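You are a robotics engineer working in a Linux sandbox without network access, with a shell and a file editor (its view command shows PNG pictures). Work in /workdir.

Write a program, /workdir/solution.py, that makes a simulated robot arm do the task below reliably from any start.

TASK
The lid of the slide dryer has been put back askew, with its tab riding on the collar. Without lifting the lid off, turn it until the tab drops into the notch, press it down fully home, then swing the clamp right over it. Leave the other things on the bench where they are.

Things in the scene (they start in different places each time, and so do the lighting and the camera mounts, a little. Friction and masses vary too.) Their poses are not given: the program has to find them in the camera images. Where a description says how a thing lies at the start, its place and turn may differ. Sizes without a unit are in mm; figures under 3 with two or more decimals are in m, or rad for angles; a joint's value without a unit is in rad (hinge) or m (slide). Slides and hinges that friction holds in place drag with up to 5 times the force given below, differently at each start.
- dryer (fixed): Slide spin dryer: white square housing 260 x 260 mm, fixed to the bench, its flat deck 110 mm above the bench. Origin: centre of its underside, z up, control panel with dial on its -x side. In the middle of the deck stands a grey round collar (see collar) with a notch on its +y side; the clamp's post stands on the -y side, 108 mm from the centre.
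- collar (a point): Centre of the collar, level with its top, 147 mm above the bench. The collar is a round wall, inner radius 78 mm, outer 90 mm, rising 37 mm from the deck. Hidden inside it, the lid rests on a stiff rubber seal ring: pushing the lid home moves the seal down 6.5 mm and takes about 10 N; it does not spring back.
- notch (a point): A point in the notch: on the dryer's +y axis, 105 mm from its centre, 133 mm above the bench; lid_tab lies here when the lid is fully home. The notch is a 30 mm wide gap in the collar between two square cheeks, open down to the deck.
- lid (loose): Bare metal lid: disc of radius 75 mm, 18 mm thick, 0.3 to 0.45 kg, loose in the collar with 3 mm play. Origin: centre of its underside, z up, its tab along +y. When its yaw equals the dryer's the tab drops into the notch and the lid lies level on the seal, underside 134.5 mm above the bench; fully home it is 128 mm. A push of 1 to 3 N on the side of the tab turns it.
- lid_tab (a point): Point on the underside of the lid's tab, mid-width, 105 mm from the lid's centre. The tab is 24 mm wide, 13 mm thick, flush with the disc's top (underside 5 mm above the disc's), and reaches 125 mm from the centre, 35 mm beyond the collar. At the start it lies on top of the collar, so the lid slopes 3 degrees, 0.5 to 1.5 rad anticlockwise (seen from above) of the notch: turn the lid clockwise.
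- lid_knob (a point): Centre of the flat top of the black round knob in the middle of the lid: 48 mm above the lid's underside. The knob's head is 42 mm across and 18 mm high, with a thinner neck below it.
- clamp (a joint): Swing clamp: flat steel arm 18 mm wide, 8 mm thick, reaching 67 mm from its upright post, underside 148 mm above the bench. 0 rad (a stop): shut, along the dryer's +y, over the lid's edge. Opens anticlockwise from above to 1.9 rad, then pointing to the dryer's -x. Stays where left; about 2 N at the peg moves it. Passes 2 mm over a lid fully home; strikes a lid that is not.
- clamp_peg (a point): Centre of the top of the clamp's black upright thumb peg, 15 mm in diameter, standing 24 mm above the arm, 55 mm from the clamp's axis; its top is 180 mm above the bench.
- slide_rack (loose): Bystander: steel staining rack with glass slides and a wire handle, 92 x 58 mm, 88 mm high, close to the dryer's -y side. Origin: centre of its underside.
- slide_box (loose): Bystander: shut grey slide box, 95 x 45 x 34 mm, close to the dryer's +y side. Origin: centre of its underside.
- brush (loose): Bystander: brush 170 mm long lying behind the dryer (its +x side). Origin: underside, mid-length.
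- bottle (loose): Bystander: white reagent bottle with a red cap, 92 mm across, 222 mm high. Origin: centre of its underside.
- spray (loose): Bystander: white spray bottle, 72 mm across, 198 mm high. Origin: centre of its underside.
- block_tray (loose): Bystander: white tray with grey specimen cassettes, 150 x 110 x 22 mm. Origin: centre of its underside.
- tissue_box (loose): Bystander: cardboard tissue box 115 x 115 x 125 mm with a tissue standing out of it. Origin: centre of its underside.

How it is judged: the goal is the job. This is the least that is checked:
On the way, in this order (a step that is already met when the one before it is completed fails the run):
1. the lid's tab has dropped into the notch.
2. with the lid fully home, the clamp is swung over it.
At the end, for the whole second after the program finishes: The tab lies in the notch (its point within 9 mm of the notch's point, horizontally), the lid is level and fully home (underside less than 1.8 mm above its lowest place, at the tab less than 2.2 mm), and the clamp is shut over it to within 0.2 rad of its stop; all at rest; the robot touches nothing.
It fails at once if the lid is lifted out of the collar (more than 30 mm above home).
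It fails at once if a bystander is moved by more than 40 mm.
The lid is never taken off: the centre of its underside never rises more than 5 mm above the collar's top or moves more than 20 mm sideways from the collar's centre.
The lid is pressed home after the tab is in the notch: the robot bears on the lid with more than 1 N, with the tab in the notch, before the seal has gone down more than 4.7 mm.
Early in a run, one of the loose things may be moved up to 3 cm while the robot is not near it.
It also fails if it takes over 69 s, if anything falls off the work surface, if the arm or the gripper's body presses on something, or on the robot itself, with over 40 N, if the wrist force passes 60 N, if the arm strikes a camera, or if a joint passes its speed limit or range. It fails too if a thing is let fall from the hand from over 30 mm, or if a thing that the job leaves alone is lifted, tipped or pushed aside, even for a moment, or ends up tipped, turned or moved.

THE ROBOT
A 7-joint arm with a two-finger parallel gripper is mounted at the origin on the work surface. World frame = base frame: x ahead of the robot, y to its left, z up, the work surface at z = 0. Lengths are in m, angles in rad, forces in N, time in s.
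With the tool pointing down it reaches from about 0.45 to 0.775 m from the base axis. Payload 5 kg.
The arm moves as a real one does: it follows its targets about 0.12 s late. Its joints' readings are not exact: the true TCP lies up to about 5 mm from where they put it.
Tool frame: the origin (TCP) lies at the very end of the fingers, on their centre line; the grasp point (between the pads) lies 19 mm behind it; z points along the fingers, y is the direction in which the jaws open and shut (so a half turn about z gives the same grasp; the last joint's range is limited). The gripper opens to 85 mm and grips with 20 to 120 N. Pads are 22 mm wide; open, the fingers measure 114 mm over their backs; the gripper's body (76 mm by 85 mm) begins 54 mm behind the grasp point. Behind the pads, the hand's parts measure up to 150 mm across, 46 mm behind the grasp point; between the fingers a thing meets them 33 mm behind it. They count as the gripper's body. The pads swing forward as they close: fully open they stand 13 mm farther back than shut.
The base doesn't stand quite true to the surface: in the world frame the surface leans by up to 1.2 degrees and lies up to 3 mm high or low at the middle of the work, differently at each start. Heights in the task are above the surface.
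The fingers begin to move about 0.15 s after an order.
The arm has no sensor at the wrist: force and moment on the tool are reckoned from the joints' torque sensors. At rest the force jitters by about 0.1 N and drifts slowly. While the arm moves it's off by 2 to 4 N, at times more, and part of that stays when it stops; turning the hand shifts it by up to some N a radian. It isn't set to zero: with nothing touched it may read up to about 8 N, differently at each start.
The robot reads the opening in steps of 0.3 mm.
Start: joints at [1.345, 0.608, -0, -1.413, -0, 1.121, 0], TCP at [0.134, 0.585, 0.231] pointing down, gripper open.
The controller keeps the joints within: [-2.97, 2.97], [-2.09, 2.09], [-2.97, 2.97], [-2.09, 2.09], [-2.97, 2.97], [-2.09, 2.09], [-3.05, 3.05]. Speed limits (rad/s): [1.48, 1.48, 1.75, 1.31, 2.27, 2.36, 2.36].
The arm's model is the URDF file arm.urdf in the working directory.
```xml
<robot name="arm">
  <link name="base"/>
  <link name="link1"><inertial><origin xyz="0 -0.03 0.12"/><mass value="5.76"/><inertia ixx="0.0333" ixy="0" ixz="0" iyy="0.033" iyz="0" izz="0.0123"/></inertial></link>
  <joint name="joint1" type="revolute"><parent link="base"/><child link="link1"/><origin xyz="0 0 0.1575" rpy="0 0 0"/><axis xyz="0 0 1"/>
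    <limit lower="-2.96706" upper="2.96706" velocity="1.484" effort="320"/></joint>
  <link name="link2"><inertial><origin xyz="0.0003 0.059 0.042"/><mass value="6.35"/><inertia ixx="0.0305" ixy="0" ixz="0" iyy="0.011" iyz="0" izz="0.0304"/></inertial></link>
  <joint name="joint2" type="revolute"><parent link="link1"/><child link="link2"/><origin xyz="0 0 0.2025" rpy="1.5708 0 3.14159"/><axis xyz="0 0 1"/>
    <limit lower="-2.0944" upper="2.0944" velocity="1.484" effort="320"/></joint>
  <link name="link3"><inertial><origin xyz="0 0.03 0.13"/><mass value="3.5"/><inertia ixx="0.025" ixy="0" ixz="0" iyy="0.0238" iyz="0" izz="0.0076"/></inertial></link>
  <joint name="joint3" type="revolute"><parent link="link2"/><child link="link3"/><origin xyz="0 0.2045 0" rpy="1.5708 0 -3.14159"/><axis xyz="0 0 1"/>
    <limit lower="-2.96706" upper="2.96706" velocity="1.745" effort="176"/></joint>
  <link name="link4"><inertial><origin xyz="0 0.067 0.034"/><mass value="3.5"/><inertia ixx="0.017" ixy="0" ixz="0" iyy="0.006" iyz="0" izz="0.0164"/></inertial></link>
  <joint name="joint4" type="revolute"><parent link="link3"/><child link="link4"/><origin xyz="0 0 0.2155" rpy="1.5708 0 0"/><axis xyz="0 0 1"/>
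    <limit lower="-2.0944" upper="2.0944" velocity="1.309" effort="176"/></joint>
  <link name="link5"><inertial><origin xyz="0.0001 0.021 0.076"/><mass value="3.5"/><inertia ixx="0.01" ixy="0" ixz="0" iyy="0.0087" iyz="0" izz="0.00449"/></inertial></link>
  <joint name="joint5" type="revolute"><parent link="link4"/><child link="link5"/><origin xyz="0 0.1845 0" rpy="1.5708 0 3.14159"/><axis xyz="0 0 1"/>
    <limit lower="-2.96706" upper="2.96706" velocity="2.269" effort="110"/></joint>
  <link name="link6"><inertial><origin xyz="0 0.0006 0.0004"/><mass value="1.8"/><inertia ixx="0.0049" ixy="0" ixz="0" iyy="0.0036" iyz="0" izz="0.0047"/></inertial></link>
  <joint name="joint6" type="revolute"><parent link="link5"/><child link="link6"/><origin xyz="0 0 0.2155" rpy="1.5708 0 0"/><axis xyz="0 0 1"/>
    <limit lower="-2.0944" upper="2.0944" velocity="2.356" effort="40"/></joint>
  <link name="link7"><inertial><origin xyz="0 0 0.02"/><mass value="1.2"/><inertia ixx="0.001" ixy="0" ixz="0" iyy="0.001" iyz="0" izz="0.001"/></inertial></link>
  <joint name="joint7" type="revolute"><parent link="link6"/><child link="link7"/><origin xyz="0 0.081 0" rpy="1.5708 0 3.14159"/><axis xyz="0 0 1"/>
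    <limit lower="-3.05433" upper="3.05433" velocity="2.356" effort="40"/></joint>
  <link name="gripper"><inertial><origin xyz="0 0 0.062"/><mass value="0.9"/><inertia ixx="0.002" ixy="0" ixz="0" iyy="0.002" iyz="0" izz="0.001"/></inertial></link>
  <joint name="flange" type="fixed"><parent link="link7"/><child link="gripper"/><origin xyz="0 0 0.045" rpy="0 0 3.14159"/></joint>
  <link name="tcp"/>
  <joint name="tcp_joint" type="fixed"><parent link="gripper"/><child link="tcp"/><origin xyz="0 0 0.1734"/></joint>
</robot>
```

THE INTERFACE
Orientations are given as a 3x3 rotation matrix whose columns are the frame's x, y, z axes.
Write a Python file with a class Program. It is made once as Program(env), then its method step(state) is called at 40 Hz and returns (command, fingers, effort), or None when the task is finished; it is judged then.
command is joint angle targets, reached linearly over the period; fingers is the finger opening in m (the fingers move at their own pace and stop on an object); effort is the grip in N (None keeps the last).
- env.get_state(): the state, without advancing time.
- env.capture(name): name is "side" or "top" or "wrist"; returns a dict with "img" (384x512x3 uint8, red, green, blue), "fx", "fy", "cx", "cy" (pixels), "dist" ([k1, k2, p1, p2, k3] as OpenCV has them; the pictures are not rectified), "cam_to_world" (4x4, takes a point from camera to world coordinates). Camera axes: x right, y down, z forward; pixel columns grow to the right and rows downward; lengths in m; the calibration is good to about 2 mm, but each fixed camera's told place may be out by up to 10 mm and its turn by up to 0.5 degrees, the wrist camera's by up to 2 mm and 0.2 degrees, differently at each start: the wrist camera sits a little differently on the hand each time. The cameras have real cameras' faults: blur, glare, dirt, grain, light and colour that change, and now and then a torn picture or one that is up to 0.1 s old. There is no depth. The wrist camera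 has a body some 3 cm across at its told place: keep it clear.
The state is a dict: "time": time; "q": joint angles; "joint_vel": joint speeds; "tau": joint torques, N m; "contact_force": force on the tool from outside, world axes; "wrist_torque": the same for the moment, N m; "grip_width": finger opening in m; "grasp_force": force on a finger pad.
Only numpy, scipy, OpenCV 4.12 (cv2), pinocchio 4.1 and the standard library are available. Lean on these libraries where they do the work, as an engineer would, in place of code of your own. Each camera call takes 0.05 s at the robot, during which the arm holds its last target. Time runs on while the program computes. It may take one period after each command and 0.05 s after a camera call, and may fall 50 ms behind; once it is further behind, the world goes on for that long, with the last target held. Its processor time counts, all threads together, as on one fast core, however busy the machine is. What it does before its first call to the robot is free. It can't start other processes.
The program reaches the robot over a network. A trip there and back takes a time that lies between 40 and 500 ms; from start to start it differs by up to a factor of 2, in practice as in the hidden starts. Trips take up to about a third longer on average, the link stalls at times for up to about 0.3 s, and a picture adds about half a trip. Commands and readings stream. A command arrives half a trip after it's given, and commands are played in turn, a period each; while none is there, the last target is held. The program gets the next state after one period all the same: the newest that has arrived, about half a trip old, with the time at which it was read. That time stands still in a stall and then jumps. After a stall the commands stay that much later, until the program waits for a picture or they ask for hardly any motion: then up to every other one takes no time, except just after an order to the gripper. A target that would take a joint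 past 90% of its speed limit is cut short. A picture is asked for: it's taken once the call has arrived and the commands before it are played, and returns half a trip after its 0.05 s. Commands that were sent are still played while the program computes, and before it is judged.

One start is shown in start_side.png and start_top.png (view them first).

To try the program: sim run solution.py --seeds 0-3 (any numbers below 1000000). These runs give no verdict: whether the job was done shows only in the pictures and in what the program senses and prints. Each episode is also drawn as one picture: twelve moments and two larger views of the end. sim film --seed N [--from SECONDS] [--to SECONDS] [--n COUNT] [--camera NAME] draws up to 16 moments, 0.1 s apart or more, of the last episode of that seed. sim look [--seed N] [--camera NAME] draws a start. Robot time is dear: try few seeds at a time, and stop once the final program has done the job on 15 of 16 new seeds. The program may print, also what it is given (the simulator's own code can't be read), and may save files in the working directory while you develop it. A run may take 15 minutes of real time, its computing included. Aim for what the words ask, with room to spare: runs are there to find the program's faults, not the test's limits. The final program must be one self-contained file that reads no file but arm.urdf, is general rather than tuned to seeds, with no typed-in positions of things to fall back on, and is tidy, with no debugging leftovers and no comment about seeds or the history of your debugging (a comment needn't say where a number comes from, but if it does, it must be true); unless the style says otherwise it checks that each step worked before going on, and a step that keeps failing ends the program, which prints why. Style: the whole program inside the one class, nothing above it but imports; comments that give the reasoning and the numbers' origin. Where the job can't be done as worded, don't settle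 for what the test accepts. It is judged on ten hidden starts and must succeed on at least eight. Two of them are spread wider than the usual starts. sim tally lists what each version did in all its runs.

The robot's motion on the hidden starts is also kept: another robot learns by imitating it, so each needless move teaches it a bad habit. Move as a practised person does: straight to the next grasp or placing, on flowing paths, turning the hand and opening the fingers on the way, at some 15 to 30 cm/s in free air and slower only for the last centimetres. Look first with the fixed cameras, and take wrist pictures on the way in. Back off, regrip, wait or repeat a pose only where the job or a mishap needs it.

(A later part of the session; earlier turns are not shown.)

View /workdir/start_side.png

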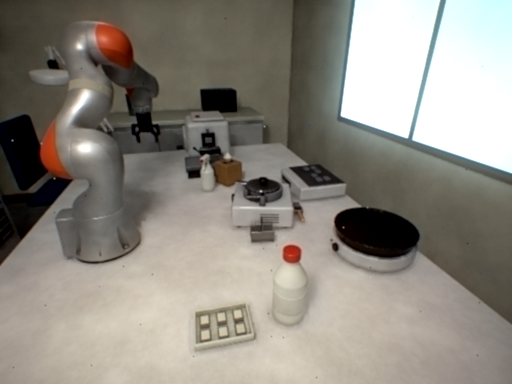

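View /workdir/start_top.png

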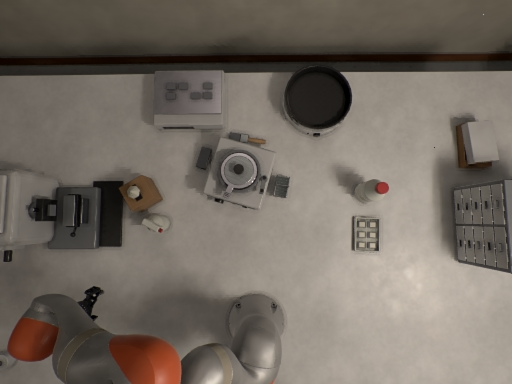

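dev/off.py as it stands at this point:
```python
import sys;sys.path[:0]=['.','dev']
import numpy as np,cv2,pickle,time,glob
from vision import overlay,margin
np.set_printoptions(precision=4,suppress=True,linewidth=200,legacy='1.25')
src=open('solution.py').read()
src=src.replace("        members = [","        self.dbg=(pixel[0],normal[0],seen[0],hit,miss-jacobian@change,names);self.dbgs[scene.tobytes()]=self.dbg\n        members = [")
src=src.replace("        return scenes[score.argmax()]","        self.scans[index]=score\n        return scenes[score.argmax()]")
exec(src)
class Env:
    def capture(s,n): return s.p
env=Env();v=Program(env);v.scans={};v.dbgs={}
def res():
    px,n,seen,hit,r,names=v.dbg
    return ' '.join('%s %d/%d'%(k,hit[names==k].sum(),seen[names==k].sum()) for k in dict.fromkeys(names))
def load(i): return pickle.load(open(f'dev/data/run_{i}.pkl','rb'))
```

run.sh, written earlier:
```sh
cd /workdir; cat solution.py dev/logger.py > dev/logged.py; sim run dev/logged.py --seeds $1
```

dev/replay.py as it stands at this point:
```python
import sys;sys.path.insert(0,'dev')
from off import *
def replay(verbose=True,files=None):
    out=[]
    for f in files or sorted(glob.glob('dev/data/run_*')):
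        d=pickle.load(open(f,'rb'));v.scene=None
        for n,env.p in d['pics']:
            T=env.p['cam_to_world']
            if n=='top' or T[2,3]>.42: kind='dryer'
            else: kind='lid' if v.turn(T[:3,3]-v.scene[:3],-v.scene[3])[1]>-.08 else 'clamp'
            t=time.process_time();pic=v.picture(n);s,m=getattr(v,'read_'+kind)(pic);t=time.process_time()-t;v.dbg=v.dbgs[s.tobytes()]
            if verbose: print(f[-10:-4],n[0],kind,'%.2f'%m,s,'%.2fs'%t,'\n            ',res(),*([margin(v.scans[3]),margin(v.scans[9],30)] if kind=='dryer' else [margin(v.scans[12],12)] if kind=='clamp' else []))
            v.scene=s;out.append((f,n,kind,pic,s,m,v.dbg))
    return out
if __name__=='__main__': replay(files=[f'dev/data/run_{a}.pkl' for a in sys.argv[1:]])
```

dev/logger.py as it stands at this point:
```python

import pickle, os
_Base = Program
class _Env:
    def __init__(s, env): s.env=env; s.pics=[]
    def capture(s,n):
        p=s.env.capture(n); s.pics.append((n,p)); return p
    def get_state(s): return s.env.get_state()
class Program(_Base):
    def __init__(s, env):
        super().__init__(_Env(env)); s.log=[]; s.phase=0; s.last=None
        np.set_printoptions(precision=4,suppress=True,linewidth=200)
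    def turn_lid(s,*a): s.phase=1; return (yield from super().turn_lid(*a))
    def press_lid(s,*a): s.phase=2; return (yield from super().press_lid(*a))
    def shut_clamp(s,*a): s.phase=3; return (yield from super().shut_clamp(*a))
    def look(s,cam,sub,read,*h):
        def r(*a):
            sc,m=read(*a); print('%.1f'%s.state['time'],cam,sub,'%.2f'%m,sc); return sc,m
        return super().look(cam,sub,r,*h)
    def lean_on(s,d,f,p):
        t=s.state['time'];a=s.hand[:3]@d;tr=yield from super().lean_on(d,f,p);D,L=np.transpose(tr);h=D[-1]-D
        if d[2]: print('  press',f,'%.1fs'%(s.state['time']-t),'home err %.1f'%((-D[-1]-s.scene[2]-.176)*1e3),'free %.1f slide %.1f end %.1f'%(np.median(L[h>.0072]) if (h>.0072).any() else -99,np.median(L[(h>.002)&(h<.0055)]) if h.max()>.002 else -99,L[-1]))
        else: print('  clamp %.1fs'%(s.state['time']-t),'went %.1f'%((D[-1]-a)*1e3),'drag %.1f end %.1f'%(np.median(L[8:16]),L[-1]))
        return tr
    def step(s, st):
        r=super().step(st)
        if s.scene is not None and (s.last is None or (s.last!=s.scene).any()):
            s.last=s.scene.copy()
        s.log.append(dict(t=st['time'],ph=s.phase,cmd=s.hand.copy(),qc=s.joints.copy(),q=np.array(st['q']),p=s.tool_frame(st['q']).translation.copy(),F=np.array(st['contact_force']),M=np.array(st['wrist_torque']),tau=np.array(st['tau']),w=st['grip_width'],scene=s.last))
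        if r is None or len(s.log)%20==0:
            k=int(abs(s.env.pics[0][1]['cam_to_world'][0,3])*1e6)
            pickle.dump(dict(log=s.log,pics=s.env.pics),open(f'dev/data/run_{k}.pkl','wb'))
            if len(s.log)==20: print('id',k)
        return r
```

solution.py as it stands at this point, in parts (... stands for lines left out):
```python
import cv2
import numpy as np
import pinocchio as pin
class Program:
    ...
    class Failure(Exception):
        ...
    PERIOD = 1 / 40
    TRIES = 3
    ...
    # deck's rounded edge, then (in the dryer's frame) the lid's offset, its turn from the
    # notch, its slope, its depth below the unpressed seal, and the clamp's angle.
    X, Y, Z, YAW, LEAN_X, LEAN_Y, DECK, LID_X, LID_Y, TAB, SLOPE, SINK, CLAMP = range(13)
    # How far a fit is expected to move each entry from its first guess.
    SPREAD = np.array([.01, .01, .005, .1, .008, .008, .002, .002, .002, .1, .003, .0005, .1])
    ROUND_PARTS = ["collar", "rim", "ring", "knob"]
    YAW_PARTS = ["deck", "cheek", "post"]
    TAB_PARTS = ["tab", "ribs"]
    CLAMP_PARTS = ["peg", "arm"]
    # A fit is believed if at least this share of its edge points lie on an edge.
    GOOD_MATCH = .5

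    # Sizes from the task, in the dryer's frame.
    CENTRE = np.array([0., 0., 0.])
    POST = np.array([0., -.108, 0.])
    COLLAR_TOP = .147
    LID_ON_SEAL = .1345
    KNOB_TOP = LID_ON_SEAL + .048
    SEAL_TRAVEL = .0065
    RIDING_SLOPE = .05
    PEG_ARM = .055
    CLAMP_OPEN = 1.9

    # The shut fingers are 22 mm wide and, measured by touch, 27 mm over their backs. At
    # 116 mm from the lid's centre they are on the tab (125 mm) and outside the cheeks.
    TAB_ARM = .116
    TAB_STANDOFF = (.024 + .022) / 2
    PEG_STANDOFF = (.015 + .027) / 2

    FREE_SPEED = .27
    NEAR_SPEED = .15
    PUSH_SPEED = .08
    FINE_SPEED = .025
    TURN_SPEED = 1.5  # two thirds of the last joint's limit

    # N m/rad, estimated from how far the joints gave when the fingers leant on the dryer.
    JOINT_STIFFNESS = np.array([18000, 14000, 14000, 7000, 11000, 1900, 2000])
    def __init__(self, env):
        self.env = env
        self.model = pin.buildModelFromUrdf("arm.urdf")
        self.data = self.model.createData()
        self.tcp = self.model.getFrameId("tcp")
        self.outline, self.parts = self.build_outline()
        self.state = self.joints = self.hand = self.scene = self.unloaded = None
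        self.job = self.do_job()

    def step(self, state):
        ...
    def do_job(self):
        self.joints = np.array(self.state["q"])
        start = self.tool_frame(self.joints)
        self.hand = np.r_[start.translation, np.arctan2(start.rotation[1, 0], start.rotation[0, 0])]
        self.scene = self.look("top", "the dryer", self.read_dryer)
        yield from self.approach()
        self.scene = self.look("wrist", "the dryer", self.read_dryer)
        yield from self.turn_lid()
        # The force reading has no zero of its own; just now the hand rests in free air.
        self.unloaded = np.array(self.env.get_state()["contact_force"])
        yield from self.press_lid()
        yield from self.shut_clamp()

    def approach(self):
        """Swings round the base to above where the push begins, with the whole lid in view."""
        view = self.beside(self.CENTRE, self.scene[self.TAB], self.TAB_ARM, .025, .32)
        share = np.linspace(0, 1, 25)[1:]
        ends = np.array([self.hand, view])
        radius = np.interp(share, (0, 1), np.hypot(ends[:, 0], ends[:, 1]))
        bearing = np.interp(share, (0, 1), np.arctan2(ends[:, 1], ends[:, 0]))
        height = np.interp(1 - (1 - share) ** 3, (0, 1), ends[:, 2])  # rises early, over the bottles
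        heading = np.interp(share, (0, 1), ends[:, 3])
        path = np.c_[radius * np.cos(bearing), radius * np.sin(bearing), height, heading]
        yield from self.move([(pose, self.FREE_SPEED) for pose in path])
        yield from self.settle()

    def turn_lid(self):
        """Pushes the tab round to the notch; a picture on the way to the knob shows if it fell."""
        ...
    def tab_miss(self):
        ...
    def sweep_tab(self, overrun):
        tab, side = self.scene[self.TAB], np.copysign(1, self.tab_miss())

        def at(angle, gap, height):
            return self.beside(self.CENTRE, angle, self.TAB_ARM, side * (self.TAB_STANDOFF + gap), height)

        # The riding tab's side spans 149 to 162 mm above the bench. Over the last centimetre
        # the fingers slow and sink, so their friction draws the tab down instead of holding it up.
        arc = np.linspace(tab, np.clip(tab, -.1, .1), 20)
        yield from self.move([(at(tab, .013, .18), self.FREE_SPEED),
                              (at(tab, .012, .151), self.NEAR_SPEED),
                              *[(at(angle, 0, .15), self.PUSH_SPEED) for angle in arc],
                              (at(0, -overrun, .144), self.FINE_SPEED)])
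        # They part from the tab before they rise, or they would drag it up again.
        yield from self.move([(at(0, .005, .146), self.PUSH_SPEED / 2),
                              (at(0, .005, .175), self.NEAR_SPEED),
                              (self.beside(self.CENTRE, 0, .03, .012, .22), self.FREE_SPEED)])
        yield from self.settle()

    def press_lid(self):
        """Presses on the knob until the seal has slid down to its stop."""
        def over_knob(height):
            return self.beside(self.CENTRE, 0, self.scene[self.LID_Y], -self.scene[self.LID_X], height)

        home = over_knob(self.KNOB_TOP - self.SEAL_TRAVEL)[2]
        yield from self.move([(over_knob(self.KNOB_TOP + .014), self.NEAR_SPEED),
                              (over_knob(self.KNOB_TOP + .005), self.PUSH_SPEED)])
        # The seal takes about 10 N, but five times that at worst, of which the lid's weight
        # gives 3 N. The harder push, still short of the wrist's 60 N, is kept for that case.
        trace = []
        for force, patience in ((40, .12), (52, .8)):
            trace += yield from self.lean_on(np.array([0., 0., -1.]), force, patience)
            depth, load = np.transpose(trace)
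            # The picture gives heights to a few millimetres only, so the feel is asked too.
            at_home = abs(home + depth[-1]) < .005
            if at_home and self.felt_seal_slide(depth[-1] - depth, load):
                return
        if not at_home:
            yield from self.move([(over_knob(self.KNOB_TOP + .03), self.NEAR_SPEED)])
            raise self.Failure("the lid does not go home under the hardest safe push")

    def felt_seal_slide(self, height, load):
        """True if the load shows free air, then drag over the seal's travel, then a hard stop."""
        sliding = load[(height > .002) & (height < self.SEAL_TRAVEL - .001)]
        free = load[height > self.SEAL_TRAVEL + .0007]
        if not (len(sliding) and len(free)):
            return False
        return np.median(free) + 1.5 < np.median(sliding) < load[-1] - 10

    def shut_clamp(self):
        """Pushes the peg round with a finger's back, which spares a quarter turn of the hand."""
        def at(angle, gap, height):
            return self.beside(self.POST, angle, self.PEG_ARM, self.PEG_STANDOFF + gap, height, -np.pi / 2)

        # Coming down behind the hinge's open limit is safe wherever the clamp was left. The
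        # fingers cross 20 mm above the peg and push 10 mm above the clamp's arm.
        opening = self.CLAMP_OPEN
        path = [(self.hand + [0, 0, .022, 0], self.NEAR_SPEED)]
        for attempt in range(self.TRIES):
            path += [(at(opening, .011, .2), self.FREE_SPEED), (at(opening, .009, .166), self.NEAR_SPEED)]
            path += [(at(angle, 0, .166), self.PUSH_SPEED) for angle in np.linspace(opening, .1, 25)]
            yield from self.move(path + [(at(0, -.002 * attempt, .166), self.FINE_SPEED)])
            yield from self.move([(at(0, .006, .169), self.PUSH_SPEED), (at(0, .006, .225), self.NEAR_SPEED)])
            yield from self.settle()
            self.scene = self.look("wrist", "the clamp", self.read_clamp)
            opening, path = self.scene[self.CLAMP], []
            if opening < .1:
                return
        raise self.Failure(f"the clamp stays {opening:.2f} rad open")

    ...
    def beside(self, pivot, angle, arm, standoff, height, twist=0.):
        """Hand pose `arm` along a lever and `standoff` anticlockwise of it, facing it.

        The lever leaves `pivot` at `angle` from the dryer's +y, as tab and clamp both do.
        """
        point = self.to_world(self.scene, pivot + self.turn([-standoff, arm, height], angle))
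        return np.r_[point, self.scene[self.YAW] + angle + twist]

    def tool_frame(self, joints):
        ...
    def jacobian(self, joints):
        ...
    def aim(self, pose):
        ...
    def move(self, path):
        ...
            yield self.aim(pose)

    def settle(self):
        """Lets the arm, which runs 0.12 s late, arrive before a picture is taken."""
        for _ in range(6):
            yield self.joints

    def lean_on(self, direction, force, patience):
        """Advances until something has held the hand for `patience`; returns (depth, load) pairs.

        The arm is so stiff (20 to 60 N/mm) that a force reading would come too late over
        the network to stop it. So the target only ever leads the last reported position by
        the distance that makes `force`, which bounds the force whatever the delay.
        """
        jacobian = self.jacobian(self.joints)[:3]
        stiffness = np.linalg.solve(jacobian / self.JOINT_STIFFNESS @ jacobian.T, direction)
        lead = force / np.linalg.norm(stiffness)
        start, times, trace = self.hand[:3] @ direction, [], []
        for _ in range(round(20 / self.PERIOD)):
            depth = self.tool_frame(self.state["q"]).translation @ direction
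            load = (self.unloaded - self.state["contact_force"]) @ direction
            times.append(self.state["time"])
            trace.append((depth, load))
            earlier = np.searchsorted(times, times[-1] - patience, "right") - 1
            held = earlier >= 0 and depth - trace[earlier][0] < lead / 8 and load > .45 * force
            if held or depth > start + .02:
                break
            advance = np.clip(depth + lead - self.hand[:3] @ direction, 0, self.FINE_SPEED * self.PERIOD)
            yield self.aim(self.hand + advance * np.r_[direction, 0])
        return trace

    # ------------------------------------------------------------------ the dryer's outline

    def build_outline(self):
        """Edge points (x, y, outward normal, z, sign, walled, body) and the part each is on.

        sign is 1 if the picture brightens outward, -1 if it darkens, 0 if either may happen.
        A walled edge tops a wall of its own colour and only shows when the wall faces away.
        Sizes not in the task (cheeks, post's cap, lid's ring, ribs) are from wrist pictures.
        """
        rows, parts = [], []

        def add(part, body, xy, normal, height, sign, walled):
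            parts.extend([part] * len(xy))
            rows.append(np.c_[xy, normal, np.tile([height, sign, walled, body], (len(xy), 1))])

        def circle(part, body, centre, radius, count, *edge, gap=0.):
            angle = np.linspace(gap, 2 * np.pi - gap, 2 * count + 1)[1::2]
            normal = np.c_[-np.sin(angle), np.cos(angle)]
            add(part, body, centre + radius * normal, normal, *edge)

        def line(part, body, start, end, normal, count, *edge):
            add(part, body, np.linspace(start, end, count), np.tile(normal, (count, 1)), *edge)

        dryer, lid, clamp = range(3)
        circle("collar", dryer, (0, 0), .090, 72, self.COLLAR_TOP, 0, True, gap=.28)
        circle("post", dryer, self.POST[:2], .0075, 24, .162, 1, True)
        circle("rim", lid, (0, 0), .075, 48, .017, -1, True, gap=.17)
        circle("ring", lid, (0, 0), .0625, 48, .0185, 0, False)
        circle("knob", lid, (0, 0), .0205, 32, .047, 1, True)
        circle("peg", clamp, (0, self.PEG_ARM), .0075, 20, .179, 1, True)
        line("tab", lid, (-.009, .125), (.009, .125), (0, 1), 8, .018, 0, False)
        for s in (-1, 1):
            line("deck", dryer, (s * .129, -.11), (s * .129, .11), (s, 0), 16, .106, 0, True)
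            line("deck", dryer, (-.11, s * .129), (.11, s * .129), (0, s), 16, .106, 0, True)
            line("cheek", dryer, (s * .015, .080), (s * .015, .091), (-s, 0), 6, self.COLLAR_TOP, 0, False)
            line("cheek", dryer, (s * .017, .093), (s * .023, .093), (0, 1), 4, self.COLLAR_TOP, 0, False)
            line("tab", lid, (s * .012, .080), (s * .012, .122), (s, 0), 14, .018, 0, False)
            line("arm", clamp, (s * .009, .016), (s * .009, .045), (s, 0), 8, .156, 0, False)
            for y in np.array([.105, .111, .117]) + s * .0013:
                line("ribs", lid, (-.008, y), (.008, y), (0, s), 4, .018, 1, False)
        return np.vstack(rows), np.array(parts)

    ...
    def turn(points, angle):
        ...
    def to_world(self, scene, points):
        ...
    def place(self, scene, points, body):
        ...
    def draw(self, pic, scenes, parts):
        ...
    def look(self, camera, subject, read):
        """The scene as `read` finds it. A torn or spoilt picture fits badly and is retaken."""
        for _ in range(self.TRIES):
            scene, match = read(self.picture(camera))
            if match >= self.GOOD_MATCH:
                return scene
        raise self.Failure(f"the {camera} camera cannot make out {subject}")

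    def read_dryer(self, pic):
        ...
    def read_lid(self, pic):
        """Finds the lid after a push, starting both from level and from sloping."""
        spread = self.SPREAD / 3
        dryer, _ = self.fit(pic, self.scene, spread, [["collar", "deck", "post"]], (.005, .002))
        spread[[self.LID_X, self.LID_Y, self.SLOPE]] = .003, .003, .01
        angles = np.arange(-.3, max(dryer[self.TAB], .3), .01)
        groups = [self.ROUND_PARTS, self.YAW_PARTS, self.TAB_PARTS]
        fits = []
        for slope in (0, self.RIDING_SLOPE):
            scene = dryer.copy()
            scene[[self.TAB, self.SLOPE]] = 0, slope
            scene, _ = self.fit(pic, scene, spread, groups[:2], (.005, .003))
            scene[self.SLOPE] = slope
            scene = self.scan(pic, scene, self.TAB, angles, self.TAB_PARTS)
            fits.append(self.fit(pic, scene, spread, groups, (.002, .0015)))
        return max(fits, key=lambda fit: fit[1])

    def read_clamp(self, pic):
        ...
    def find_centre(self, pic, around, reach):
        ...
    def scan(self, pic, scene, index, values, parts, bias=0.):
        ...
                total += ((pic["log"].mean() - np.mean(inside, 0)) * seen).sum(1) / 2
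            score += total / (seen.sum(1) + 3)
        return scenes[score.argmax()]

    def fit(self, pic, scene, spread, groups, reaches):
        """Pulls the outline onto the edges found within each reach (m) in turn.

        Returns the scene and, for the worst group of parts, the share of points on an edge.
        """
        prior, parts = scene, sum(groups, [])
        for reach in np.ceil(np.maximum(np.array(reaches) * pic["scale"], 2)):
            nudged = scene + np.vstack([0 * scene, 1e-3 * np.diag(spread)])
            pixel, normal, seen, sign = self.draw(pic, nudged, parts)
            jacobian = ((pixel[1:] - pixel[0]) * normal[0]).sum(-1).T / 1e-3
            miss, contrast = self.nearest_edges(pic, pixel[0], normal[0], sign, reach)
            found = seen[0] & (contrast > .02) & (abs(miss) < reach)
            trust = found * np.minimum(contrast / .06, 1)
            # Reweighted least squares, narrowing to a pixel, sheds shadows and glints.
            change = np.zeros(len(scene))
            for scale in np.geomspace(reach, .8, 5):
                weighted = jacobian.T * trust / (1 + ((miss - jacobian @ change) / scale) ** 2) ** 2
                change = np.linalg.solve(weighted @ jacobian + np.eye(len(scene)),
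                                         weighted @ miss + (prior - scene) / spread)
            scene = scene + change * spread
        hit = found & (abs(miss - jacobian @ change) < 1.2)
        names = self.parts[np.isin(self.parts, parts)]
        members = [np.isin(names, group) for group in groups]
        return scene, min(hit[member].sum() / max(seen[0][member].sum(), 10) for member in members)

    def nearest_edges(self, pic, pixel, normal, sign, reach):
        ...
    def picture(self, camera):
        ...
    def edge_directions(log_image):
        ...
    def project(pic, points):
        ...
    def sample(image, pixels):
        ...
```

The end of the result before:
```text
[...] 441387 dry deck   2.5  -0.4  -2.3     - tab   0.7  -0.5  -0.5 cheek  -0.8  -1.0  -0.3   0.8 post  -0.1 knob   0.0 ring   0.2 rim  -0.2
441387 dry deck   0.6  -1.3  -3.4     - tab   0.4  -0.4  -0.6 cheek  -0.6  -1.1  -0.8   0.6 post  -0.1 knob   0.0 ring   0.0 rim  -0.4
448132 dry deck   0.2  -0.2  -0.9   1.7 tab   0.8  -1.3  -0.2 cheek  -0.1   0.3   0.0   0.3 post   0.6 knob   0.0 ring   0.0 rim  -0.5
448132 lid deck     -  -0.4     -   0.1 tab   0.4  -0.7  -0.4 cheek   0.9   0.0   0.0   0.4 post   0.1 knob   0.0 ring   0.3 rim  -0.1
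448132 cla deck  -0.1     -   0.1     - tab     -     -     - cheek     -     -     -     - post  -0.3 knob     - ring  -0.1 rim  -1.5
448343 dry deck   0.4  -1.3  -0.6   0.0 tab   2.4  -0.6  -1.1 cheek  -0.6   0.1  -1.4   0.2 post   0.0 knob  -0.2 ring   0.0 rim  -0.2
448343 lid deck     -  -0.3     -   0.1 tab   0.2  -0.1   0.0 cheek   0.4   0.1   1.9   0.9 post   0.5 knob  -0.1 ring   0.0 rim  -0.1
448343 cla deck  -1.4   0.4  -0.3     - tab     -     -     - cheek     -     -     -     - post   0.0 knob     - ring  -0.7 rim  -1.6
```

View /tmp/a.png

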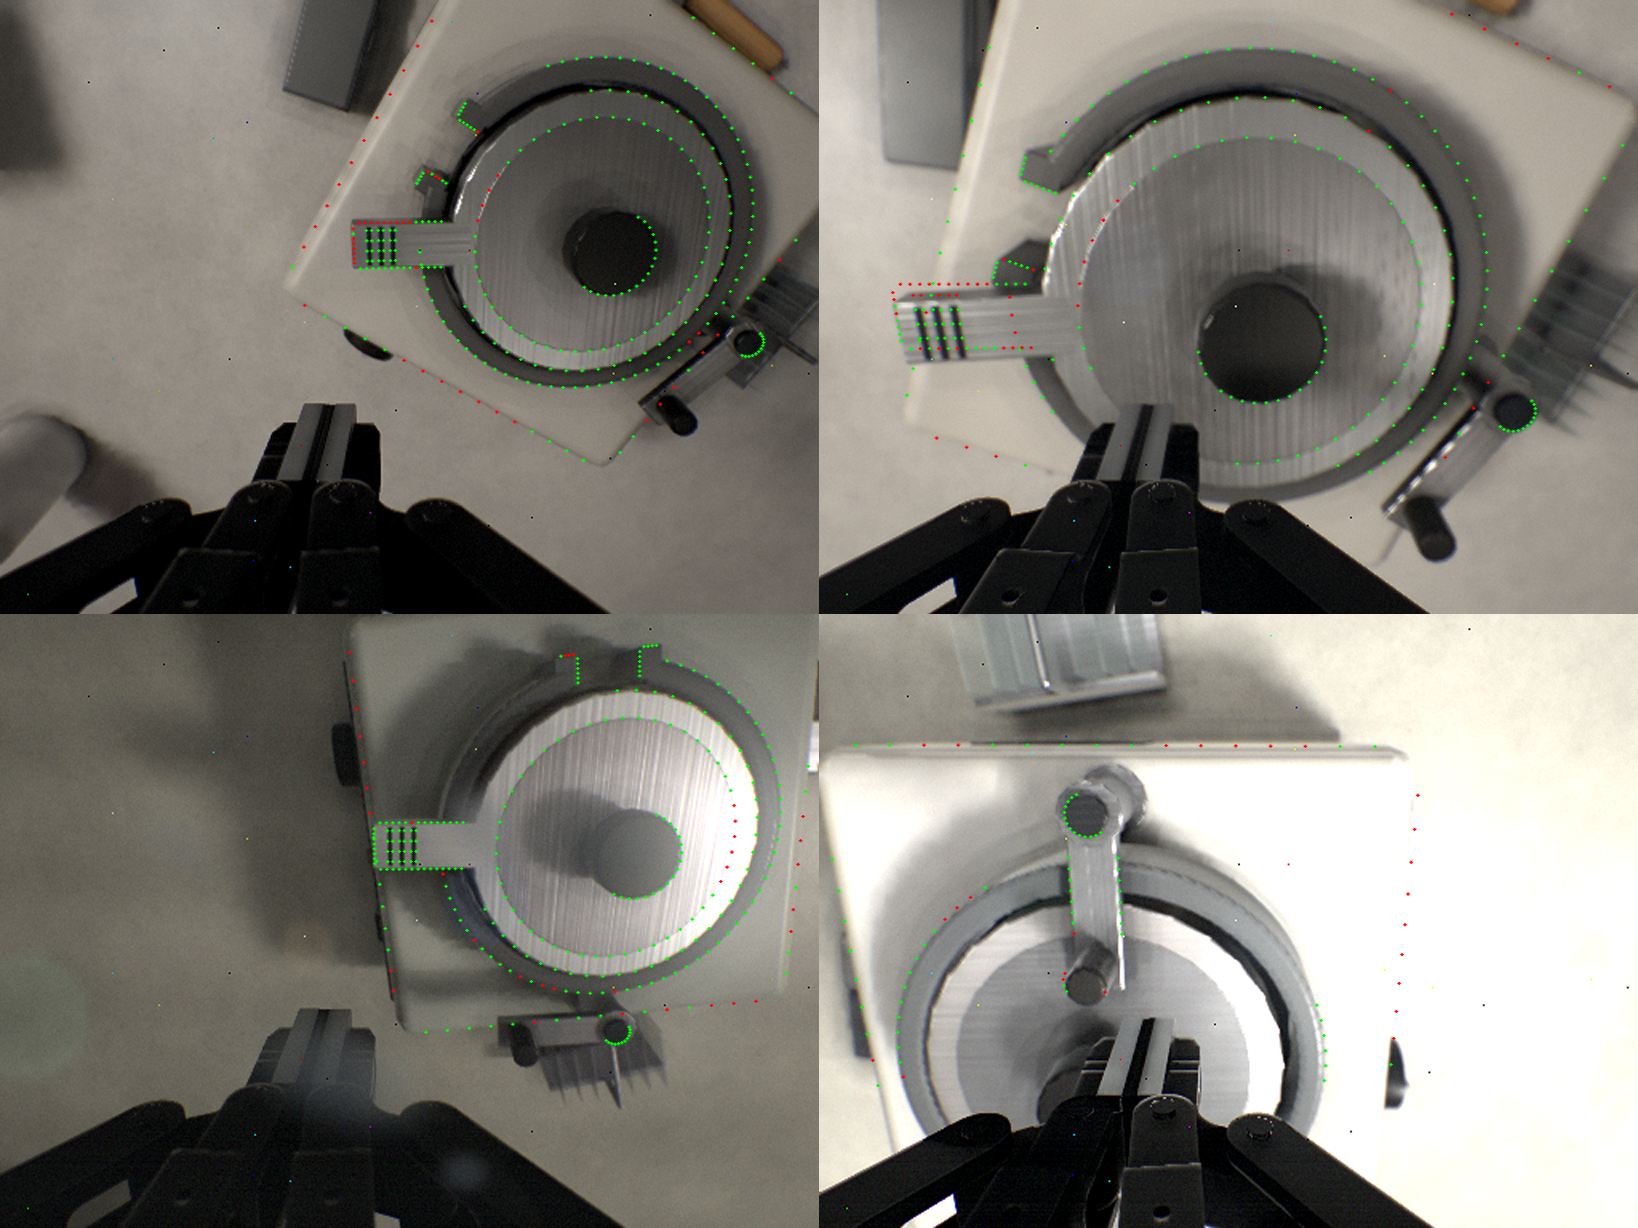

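```bash
cd /workdir; cat > dev/edit.py <<'E'
s=open('solution.py').read()
def rep(a,b):
    global s
    assert s.count(a)==1,a
    s=s.replace(a,b)
def between(a,b,new):
    global s
    i=s.index(a);j=s.index(b,i);s=s[:i]+new+s[j:]
def save(): open('solution.py','w').write(s)
E
PYTHONPATH=dev python3 - <<'E'
from edit import *
rep('["tab", "ribs"]','["tab", "ribs", "rib ends"]')
between('            for y in np.array([.105','        return np.vstack(rows)','''            for y in (.105, .111, .117):
                line("ribs", lid, (-.008, y + s * .0013), (.008, y + s * .0013), (0, s), 4, .018, 1, False)
                line("rib ends", lid, (s * .0095, y - .0004), (s * .0095, y + .0004), (s, 0), 3, .018, 1, False)
''')
rep('''        hit = found & (abs(miss - jacobian @ change) < 1.2)
        names = self.parts[np.isin(self.parts, parts)]
''','''        names = self.parts[np.isin(self.parts, parts)]
        # Where the deck's rounded edge seems to lie depends on the light, so it gets more room.
        hit = found & (abs(miss - jacobian @ change) < np.where(names == "deck", 2.2, 1.2))
''')
rep('''        # The force reading has no zero of its own; just now the hand rests in free air.
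        self.unloaded = np.array(self.env.get_state()["contact_force"])
''','')
rep(' = self.unloaded = None',' = None')
between('        home = over_knob','    def felt_seal','''        # The force reading has no zero of its own; just now the hand rests in free air.
        unloaded = self.env.get_state()["contact_force"][2]
        home = over_knob(self.KNOB_TOP - self.SEAL_TRAVEL)[2]
        yield from self.move([(over_knob(self.KNOB_TOP + .013), self.NEAR_SPEED),
                              (over_knob(self.KNOB_TOP + .003), self.PUSH_SPEED)])
        # The seal takes about 10 N, but five times that at worst, of which the lid's weight
        # gives 3 N. The harder push, still short of the wrist's 60 N, is kept for that case.
        trace = []
        for force, patience in ((40, .12), (52, .8)):
            trace += yield from self.bear_down(force, patience, unloaded)
            height, load = np.transpose(trace)
            # The picture gives heights to a few millimetres only, so the feel is asked too.
            at_home = abs(height[-1] - home) < .004
            if at_home and self.felt_seal_slide(height - height[-1], load):
                return
        if not at_home:
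            yield from self.move([(over_knob(self.KNOB_TOP + .03), self.NEAR_SPEED)])
            raise self.Failure("the lid does not go home under the hardest safe push")

''')
between('    def lean_on','    # ------------------------------------------------------------------ the dryer','''    def bear_down(self, force, patience, unloaded):
        """Sinks until something has held the hand for `patience`; returns (height, load) pairs.

        The arm is so stiff (20 to 60 N/mm) that a force reading would come too late over
        the network to stop it. So the target only ever leads the last reported position by
        the distance that makes `force`, which bounds the force whatever the delay.
        """
        jacobian = self.jacobian(self.joints)[:3]
        stiffness = np.linalg.solve(jacobian / self.JOINT_STIFFNESS @ jacobian.T, [0, 0, 1])
        lead = force / np.linalg.norm(stiffness)
        lowest, times, trace = self.hand[2] - .02, [], []
        for _ in range(round(20 / self.PERIOD)):
            height = self.tool_frame(self.state["q"]).translation[2]
            load = self.state["contact_force"][2] - unloaded
            times.append(self.state["time"])
            trace.append((height, load))
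            earlier = np.searchsorted(times, times[-1] - patience, "right") - 1
            held = earlier >= 0 and trace[earlier][0] - height < lead / 8 and load > force / 2
            if held or height < lowest:
                break
            drop = np.clip(self.hand[2] - (height - lead), 0, self.FINE_SPEED * self.PERIOD)
            yield self.aim(self.hand - [0, 0, drop, 0])
        return trace

''')
rep('''    PEG_STANDOFF = (.015 + .027) / 2
''','''    PEG_STANDOFF = (.015 + .027) / 2
    # Measured on the knob: the fingertips touch 3 mm higher than the pictures predict.
    TIP_ALLOWANCE = .003
''')
rep('''        point = self.to_world(self.scene, pivot + self.turn([-standoff, arm, height], angle))
        return np.r_[point, self''','''        point = pivot + self.turn([-standoff, arm, height + self.TIP_ALLOWANCE], angle)
        return np.r_[self.to_world(self.scene, point), self''')
rep('.012, .151)','.012, .149)');rep('0, .15), self.PUSH','0, .148), self.PUSH');rep('-overrun, .144','-overrun, .142');rep('.005, .146','.005, .144')
rep('''yield from self.move([(at(0, .006, .169), self.PUSH_SPEED), (at(0, .006, .225), self.NEAR_SPEED)])''','''clear = self.beside(self.POST, 0, self.PEG_ARM + .018, .028, .23, -np.pi / 2)
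            yield from self.move([(at(0, .006, .167), self.PUSH_SPEED), (clear, self.NEAR_SPEED)])''')
rep('push 10 mm above','push 8 mm above')
import edit; edit.s=edit.s.replace('.166)','.164)')
save()
s=open('dev/logger.py').read()
i=s.index('    def lean_on');j=s.index('    def step')
s=s[:i]+'''    def bear_down(s,f,*a):
        t=s.state['time'];tr=yield from super().bear_down(f,*a);D,L=np.transpose(tr);h=D-D[-1]
        print('  press',f,'%.1fs'%(s.state['time']-t),'home err %.1f'%((D[-1]-s.scene[2]-.179)*1e3),'free %.1f slide %.1f end %.1f'%(np.median(L[h>.0072]) if (h>.0072).any() else -99,np.median(L[(h>.002)&(h<.0055)]) if h.max()>.002 else -99,L[-1]))
        return tr
'''+s[j:]
open('dev/logger.py','w').write(s)
E
python3 dev/replay.py | grep -v '^  '; for s in 2 28 26 5 20 8; do sh dev/run.sh $s | grep -v -e '^1 run' -e printed; done
```

```text
424490 t dryer 0.85 [ 0.5881 -0.0264 -0.0041  0.0867  0.002   0.0022 -0.0004 -0.0009 -0.0002  0.6565  0.05    0.      0.    ] 0.09s 
424490 w dryer 0.85 [ 0.5907 -0.02   -0.0031  0.085   0.0161  0.0126 -0.0011 -0.0006 -0.0001  0.6619  0.0487  0.0003  0.    ] 0.05s 
424490 w lid 0.77 [ 0.5893 -0.0207 -0.0028  0.085   0.0191  0.0146 -0.0015  0.0027  0.0011  0.0221 -0.0019  0.0003  0.    ] 0.04s 
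424490 w clamp 0.93 [ 0.5898 -0.0195 -0.0029  0.0862  0.0218  0.0158 -0.0006  0.0027  0.0011  0.0221 -0.0019  0.0003  0.008 ] 0.02s 
434237 t dryer 0.76 [ 0.6016  0.0304 -0.0009 -0.4076  0.0004  0.0044 -0.0007 -0.0002 -0.0009  0.5508  0.05    0.      0.    ] 0.11s 
434237 w dryer 0.68 [ 0.5944  0.0278 -0.0022 -0.4038  0.0074  0.0122 -0.0009 -0.0003 -0.0003  0.5548  0.0501  0.0003  0.    ] 0.06s 
434237 w dryer 0.72 [ 0.5944  0.0278 -0.0023 -0.4027  0.0078  0.0105 -0.0009 -0.0003 -0.0003  0.5539  0.0502  0.0002  0.    ] 0.06s 
434237 w lid 0.83 [ 0.5936  0.0278 -0.0009 -0.3969  0.0055  0.0139 -0.0007  0.0023  0.0009  0.3466  0.053   0.0003  0.    ] 0.04s 
434237 w lid 0.63 [ 0.5937  0.0282 -0.0014 -0.4032  0.0055  0.0171 -0.0011 -0.0007  0.0002  0.3479  0.0515  0.0003  0.    ] 0.04s 
434237 w lid 0.60 [ 0.5936  0.0279 -0.0008 -0.4062  0.0041  0.0224 -0.0016  0.0021 -0.0004  0.3393 -0.01    0.0003  0.    ] 0.04s 
441387 t dryer 0.62 [ 0.5324  0.1888  0.0009 -0.4559  0.0033 -0.0022 -0.0005 -0.0009 -0.0001  1.4445  0.0499  0.      0.    ] 0.11s 
441387 w dryer 0.79 [ 0.5415  0.1825  0.0006 -0.4715  0.0138  0.0054 -0.0006  0.     -0.0006  1.4602  0.0491  0.0003  0.    ] 0.06s 
441387 w dryer 0.75 [ 0.5419  0.182  -0.     -0.4732  0.0118  0.0043 -0.0014 -0.0004 -0.0005  1.4621  0.0495 -0.      0.    ] 0.05s 
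441387 w dryer 0.77 [ 0.5416  0.1823  0.0005 -0.4696  0.0124  0.0076  0.0004 -0.0001 -0.0005  1.4585  0.0488  0.0002  0.    ] 0.05s 
448132 t dryer 0.71 [ 0.6385  0.0366 -0.0049  0.4562 -0.0056  0.0016 -0.0015  0.0001 -0.0008  0.891   0.0502  0.      0.    ] 0.11s 
448132 w dryer 0.87 [ 0.6515  0.0233 -0.0024  0.4589 -0.0128 -0.0013 -0.0008 -0.0002 -0.0003  0.9078  0.0501  0.0005  0.    ] 0.06s 
448132 w lid 0.84 [ 0.6503  0.0245 -0.002   0.4563 -0.0166  0.0014 -0.0017  0.0024  0.0005  0.0397  0.0008  0.0004  0.    ] 0.04s 
448132 w clamp 0.83 [ 0.6523  0.0254 -0.0023  0.4543 -0.0119  0.0058 -0.0005  0.0024  0.0005  0.0397  0.0008  0.0004 -0.0063] 0.02s 
448343 t dryer 0.86 [ 0.5597 -0.0328 -0.0003 -0.491  -0.0025  0.0034 -0.0011 -0.0003 -0.0001  1.222   0.0501  0.      0.    ] 0.11s 
448343 w dryer 0.74 [ 0.5563 -0.0351  0.0012 -0.4768 -0.0027  0.0173 -0.0007 -0.0002 -0.0005  1.2283  0.0489  0.0004  0.    ] 0.06s 
448343 w lid 0.75 [ 0.5547 -0.0343  0.0013 -0.481  -0.0003  0.019  -0.0012  0.0022  0.0008  0.0315  0.0052  0.0004  0.    ] 0.04s 
448343 w clamp 0.81 [ 0.5564 -0.0333  0.001  -0.4822 -0.0019  0.0173  0.001   0.0022  0.0008  0.0315  0.0052  0.0004 -0.0042] 0.02s 
seed 2: ran (17.18 s, 0.07 s of it while the program computed)
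  peaks (forces smoothed over 0.04 s; joint_speed as a share of its limit): {'wrist_N': 29.86, 'joint_speed': 0.64}
    0.0 top the dryer 0.76 [ 0.6016  0.0304 -0.0009 -0.4076  0.0004  0.0044 -0.0007 -0.0002 -0.0009  0.5508  0.05    0.      0.    ]
    id 434237
    3.2 wrist the dryer 0.74 [ 0.5944  0.0279 -0.0022 -0.4018  0.0082  0.0112 -0.0008 -0.0002 -0.0003  0.5516  0.0503  0.0003  0.    ]
    7.1 wrist the lid 0.75 [ 0.5934  0.0277 -0.0007 -0.3997  0.0067  0.0104 -0.0011  0.0024  0.0004  0.0338  0.0033  0.0003  0.    ]
      press 40 3.4s home err 0.2 free 0.1 slide 3.0 end 20.4
    15.5 wrist the clamp 0.81 [ 0.5957  0.0304 -0.0024 -0.4072  0.004   0.0097  0.0004  0.0024  0.0004  0.0338  0.0033  0.0003  0.0192]
    Done: the lid is home and the clamp is shut.
seed 2 drawn, picture: /workdir/pics/film_10_2.png
seed 28: ran (17.17 s, 0.05 s of it while the program computed)
  peaks (forces smoothed over 0.04 s; joint_speed as a share of its limit): {'wrist_N': 29.0, 'joint_speed': 0.64}
    0.0 top the dryer 0.62 [ 0.5324  0.1888  0.0009 -0.4559  0.0033 -0.0022 -0.0005 -0.0009 -0.0001  1.4445  0.0499  0.      0.    ]
    id 441387
    2.5 wrist the dryer 0.78 [ 0.5416  0.1824  0.0005 -0.4695  0.0122  0.0065  0.0005 -0.0001 -0.0006  1.4579  0.0491  0.0002  0.    ]
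    7.7 wrist the lid 0.75 [ 0.5413  0.1805  0.0004 -0.4649  0.0144  0.0058 -0.0009  0.0023  0.0015  0.0168  0.0031  0.0002  0.    ]
      press 40 2.9s home err 1.8 free 1.0 slide 3.7 end 20.2
    15.5 wrist the clamp 0.63 [ 0.5407  0.1796  0.0004 -0.4634  0.0156  0.005  -0.0004  0.0023  0.0015  0.0168  0.0031  0.0002 -0.0006]
    Done: the lid is home and the clamp is shut.
seed 28 drawn, picture: /workdir/pics/film_11_28.png
seed 26: ran (17.85 s, 0.07 s of it while the program computed)
  peaks (forces smoothed over 0.04 s; joint_speed as a share of its limit): {'wrist_N': 30.8, 'joint_speed': 0.64}
    0.0 top the dryer 0.75 [ 0.4788 -0.1625 -0.0037  0.2164 -0.0036  0.0003 -0.0025 -0.0002 -0.0003  0.6536  0.0501  0.      0.    ]
    id 465048
    3.8 wrist the dryer 0.81 [ 0.4926 -0.1702 -0.0023  0.2141  0.0012 -0.0025  0.0009 -0.0001 -0.0002  0.6681  0.0492  0.0003  0.    ]
    7.8 wrist the lid 0.75 [ 0.4912 -0.1693 -0.0026  0.2153 -0.0014 -0.0078 -0.0004  0.0027  0.0008  0.0362  0.0132  0.0003  0.    ]
      press 40 3.6s home err 0.9 free 1.2 slide 5.3 end 21.2
    16.3 wrist the clamp 0.91 [ 0.4934 -0.1672 -0.0026  0.2129  0.     -0.0108  0.0006  0.0027  0.0008  0.0362  0.0132  0.0003  0.0394]
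    Done: the lid is home and the clamp is shut.
seed 26 drawn, picture: /workdir/pics/film_12_26.png
seed 5: ran (17.05 s, 0.07 s of it while the program computed)
  peaks (forces smoothed over 0.04 s; joint_speed as a share of its limit): {'wrist_N': 31.24, 'joint_speed': 0.63}
    0.0 top the dryer 0.77 [ 0.6797  0.0071 -0.0043 -0.2207 -0.0019  0.0033 -0.0013 -0.     -0.0004  0.5422  0.0499  0.      0.    ]
    id 438881
    3.7 wrist the dryer 0.86 [ 0.6861  0.0075 -0.0035 -0.2115  0.0026  0.0133 -0.0013 -0.0004 -0.0004  0.5473  0.0507  0.0003  0.    ]
    7.6 wrist the lid 0.77 [ 0.6846  0.0071 -0.0026 -0.2037  0.0042  0.015  -0.0009  0.0027  0.0007  0.0025  0.0041  0.0004  0.    ]
      press 40 2.7s home err 2.0 free 1.2 slide 4.7 end 20.2
    15.2 wrist the clamp 0.78 [ 0.6832  0.0067 -0.003  -0.2148  0.0023  0.0139  0.0005  0.0027  0.0007  0.0025  0.0041  0.0004 -0.0071]
    Done: the lid is home and the clamp is shut.
seed 5 drawn, picture: /workdir/pics/film_13_5.png
seed 20: ran (19.41 s, 0.07 s of it while the program computed)
  peaks (forces smoothed over 0.04 s; joint_speed as a share of its limit): {'wrist_N': 31.63, 'joint_speed': 0.64}
    0.0 top the dryer 0.70 [ 0.5482  0.0165 -0.0035  0.0298 -0.0008 -0.0028 -0.0016 -0.0003  0.0003  1.4845  0.05    0.      0.    ]
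    id 442917
    3.5 wrist the dryer 0.88 [ 0.5526  0.0246 -0.0003  0.034   0.0064 -0.0097 -0.0003 -0.     -0.0001  1.4781  0.0485  0.0004  0.    ]
    8.7 wrist the lid 0.87 [ 0.5519  0.0245 -0.0012  0.0248  0.0051 -0.0107 -0.001   0.0021  0.0009  0.0323  0.0066  0.0003  0.    ]
      press 40 4.0s home err 0.4 free -0.1 slide 4.0 end 24.9
    17.7 wrist the clamp 0.89 [ 0.5522  0.0254 -0.0011  0.0288  0.0087 -0.0105 -0.0012  0.0021  0.0009  0.0323  0.0066  0.0003  0.0145]
    Done: the lid is home and the clamp is shut.
seed 20 drawn, picture: /workdir/pics/film_14_20.png
seed 8: ran (15.91 s, 0.07 s of it while the program computed)
  peaks (forces smoothed over 0.04 s; joint_speed as a share of its limit): {'wrist_N': 30.89, 'joint_speed': 0.63}
    0.0 top the dryer 0.78 [ 0.6255  0.2277 -0.0017  0.2803 -0.0018 -0.0008 -0.0028 -0.0004  0.0001  0.8766  0.0499  0.      0.    ]
    id 467735
    2.7 wrist the dryer 0.82 [ 0.6281  0.2345 -0.0027  0.2994 -0.0005 -0.0001 -0.0011 -0.0002  0.0004  0.8663  0.0506  0.      0.    ]
    7.1 wrist the lid 0.87 [ 0.6269  0.2355 -0.0021  0.2901 -0.0048 -0.0033 -0.001   0.0024  0.0006  0.0339  0.0097  0.0002  0.    ]
      press 40 2.2s home err 0.9 free 0.5 slide 4.1 end 20.6
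    14.2 wrist the clamp 0.98 [ 0.6281  0.2364 -0.0021  0.2875 -0.0042 -0.0017 -0.0007  0.0024  0.0006  0.0339  0.0097  0.0002  0.0162]
    Done: the lid is home and the clamp is shut.
seed 8 drawn, picture: /workdir/pics/film_15_8.png
```

```bash
cd /workdir; PYTHONPATH=dev python3 - <<'E'
from edit import *
rep("return scene, min(hit[member].sum() / max(seen[0][member].sum(), 10) for member in members)","return scene, [hit[member].sum() / max(seen[0][member].sum(), 10) for member in members]")
rep("for the worst group of parts, the share","for each group of parts, the share")
rep("            scene, match = read(self.picture(camera))\n            if match >=","            scene, matches = read(self.picture(camera))\n            if min(matches) >=")
rep("key=lambda fit: fit[1])","key=lambda fit: sum(fit[1]))")
rep("if at least this share of its edge points lie on an edge","if, in each group of parts, this share of the points lie on an edge")
save()
s=open('dev/logger.py').read().replace("'%.2f'%m","np.round(m,2)");open('dev/logger.py','w').write(s)
s=open('dev/replay.py').read().replace("'%.2f'%m","np.round(m,2)").replace("else []))","else [[(np.round(b,2),a[[7,8,9,10]]) for a,b in v.fits]]))");open('dev/replay.py','w').write(s)
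s=open('dev/off.py').read().replace("exec(src)","src=src.replace('        return max(fits','        self.fits=fits\\n        return max(fits')\nexec(src)");open('dev/off.py','w').write(s)
E
ls dev/data; python3 dev/replay.py | grep -A1 -e ' lid' -e clamp | grep -v '^--' | sed 's/array//g' | cut -c1-260 | grep '^  '
cat > dev/forces.py <<'E'
import sys;sys.path.insert(0,'dev')
from off import *
import os
for f in sorted(glob.glob('dev/data/run_*'),key=os.path.getmtime)[-int(sys.argv[1]):]:
    L=pickle.load(open(f,'rb'))['log'];F=np.array([l['F'] for l in L]);ph=np.array([l['ph'] for l in L]);t=np.array([l['t'] for l in L]);Q=np.array([l['q'] for l in L])
    a=F[ph==1];c=F[ph==3][30:]
    print(f[-10:-4],'tab %.1f'%np.linalg.norm(a-a[3],axis=1).max(),'clamp %.1f'%(np.linalg.norm(c-c[-1],axis=1).max() if len(c) else -1),'t',[round(t[ph==k][0],1) for k in set(ph)],'qmax',abs(Q).max(0).round(2))
E
python3 dev/forces.py 6
```

```text
explore.pkl
run_424490.pkl
run_434237.pkl
run_438881.pkl
run_441387.pkl
run_442917.pkl
run_448132.pkl
run_448343.pkl
run_465048.pkl
run_467735.pkl
start_4481324.pkl
start_4483432.pkl
             collar 48/52 post 11/12 rim 40/40 ring 36/41 knob 19/20 tab 35/36 deck 26/28 cheek 9/20 ribs 24/24 rib ends 9/18 [(([0.93, 0.77, 0.87]), ([ 0.0027,  0.0011,  0.0221, -0.0019])), (([0.93, 0.73, 0.88]), ([0.0026, 0.001 , 0.0192, 0.0079]))]
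             collar 24/25 post 11/14 peg 11/11 deck 23/23 arm 14/16 (1.81, 1.37)
             collar 38/51 post 10/12 rim 30/38 ring 32/42 knob 20/20 tab 25/36 deck 20/28 cheek 15/20 ribs 24/24 rib ends 15/18 [(([0.79, 0.75, 0.82]), ([0.0024, 0.0004, 0.0338, 0.0033])), (([0.79, 0.75, 0.36]), ([ 0.0025, -0.    ,  0.0015,  0.0195]))]
             collar 25/30 post 12/14 peg 8/11 deck 38/38 arm 14/16 (1.46, 1.12)
             collar 47/51 post 12/12 rim 36/38 ring 40/42 knob 19/20 tab 36/36 deck 23/28 cheek 11/20 ribs 23/24 rib ends 18/18 [(([0.94, 0.77, 0.99]), ([0.0027, 0.0007, 0.0025, 0.0041])), (([0.92, 0.68, 0.99]), ([ 0.0026,  0.0007, -0.0011,  0.0134]))]
             collar 31/32 post 14/14 peg 7/11 deck 37/39 arm 14/16 (1.8, 1.24)
             collar 46/52 post 10/12 rim 40/40 ring 40/42 knob 19/20 tab 30/36 deck 24/28 cheek 8/20 ribs 24/24 rib ends 18/18 [(([0.94, 0.75, 0.87]), ([0.0023, 0.0015, 0.0168, 0.0031])), (([0.94, 0.7 , 0.92]), ([0.0022, 0.0015, 0.0172, 0.012 ]))]
             collar 29/32 post 14/14 peg 10/11 deck 37/37 arm 7/16 (1.69, 1.25)
             collar 42/51 post 12/12 rim 38/38 ring 42/42 knob 20/20 tab 26/36 deck 26/28 cheek 18/20 ribs 24/24 rib ends 18/18 [(([0.95, 0.92, 0.87]), ([0.0021, 0.0009, 0.0323, 0.0066])), (([0.94, 0.93, 0.87]), ([0.002 , 0.0009, 0.0282, 0.0153]))]
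             collar 31/31 post 11/14 peg 11/11 deck 31/37 arm 14/16 (2.07, 1.27)
             collar 47/52 post 11/12 rim 36/37 ring 38/40 knob 20/20 tab 32/36 deck 24/29 cheek 16/20 ribs 24/24 rib ends 18/18 [(([0.95, 0.84, 0.95]), ([0.0024, 0.0005, 0.0397, 0.0008])), (([0.95, 0.84, 0.42]), ([0.0025, 0.0004, 0.0113, 0.0118]))]
             collar 22/22 post 14/14 peg 5/7 deck 19/20 arm 14/16 (1.77, 1.22)
             collar 47/52 post 9/12 rim 36/36 ring 32/41 knob 18/19 tab 32/36 deck 25/29 cheek 12/20 ribs 24/24 rib ends 15/18 [(([0.9 , 0.75, 0.91]), ([0.0022, 0.0008, 0.0315, 0.0052])), (([0.89, 0.75, 0.74]), ([0.0023, 0.0007, 0.0286, 0.0142]))]
             collar 16/21 post 14/14 peg 2/5 deck 27/35 arm 15/16 (1.53, 1.33)
             collar 50/51 post 12/12 rim 38/38 ring 41/42 knob 20/20 tab 26/36 deck 21/28 cheek 12/20 ribs 24/24 rib ends 18/18 [(([0.97, 0.7 , 0.94]), ([0.0027, 0.0009, 0.0388, 0.0045])), (([0.99, 0.75, 0.87]), ([0.0027, 0.0008, 0.0362, 0.0132]))]
             collar 26/31 post 13/14 peg 9/11 deck 36/37 arm 16/16 (1.93, 1.25)
             collar 42/51 post 12/12 rim 37/37 ring 37/41 knob 20/20 tab 27/36 deck 23/29 cheek 20/20 ribs 24/24 rib ends 17/18 [(([0.89, 0.87, 0.87]), ([0.0024, 0.0006, 0.0373, 0.0022])), (([0.91, 0.9 , 0.87]), ([0.0024, 0.0006, 0.0339, 0.0097]))]
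             collar 32/32 post 14/14 peg 11/11 deck 36/38 arm 16/16 (1.97, 1.35)
434237 tab 7.5 clamp 8.2 t [0.0, 3.2, 7.1, 11.5] qmax [1.35 0.78 0.   1.81 0.   1.29 1.98]
441387 tab 6.3 clamp 13.8 t [0.0, 2.5, 7.7, 11.6] qmax [1.35 0.8  0.   1.97 0.   1.23 2.35]
465048 tab 5.3 clamp 9.1 t [0.0, 3.8, 7.8, 12.3] qmax [1.35 0.64 0.   2.04 0.   1.18 1.2 ]
438881 tab 5.0 clamp 11.8 t [0.0, 3.7, 7.6, 11.3] qmax [1.35 0.93 0.   1.43 0.   1.35 1.74]
442917 tab 6.9 clamp 12.4 t [0.0, 3.5, 8.7, 13.8] qmax [1.35 0.61 0.   2.   0.   1.19 1.52]
467735 tab 6.5 clamp 9.5 t [0.0, 2.7, 7.1, 10.3] qmax [1.35 0.85 0.   1.59 0.   1.28 1.58]
```

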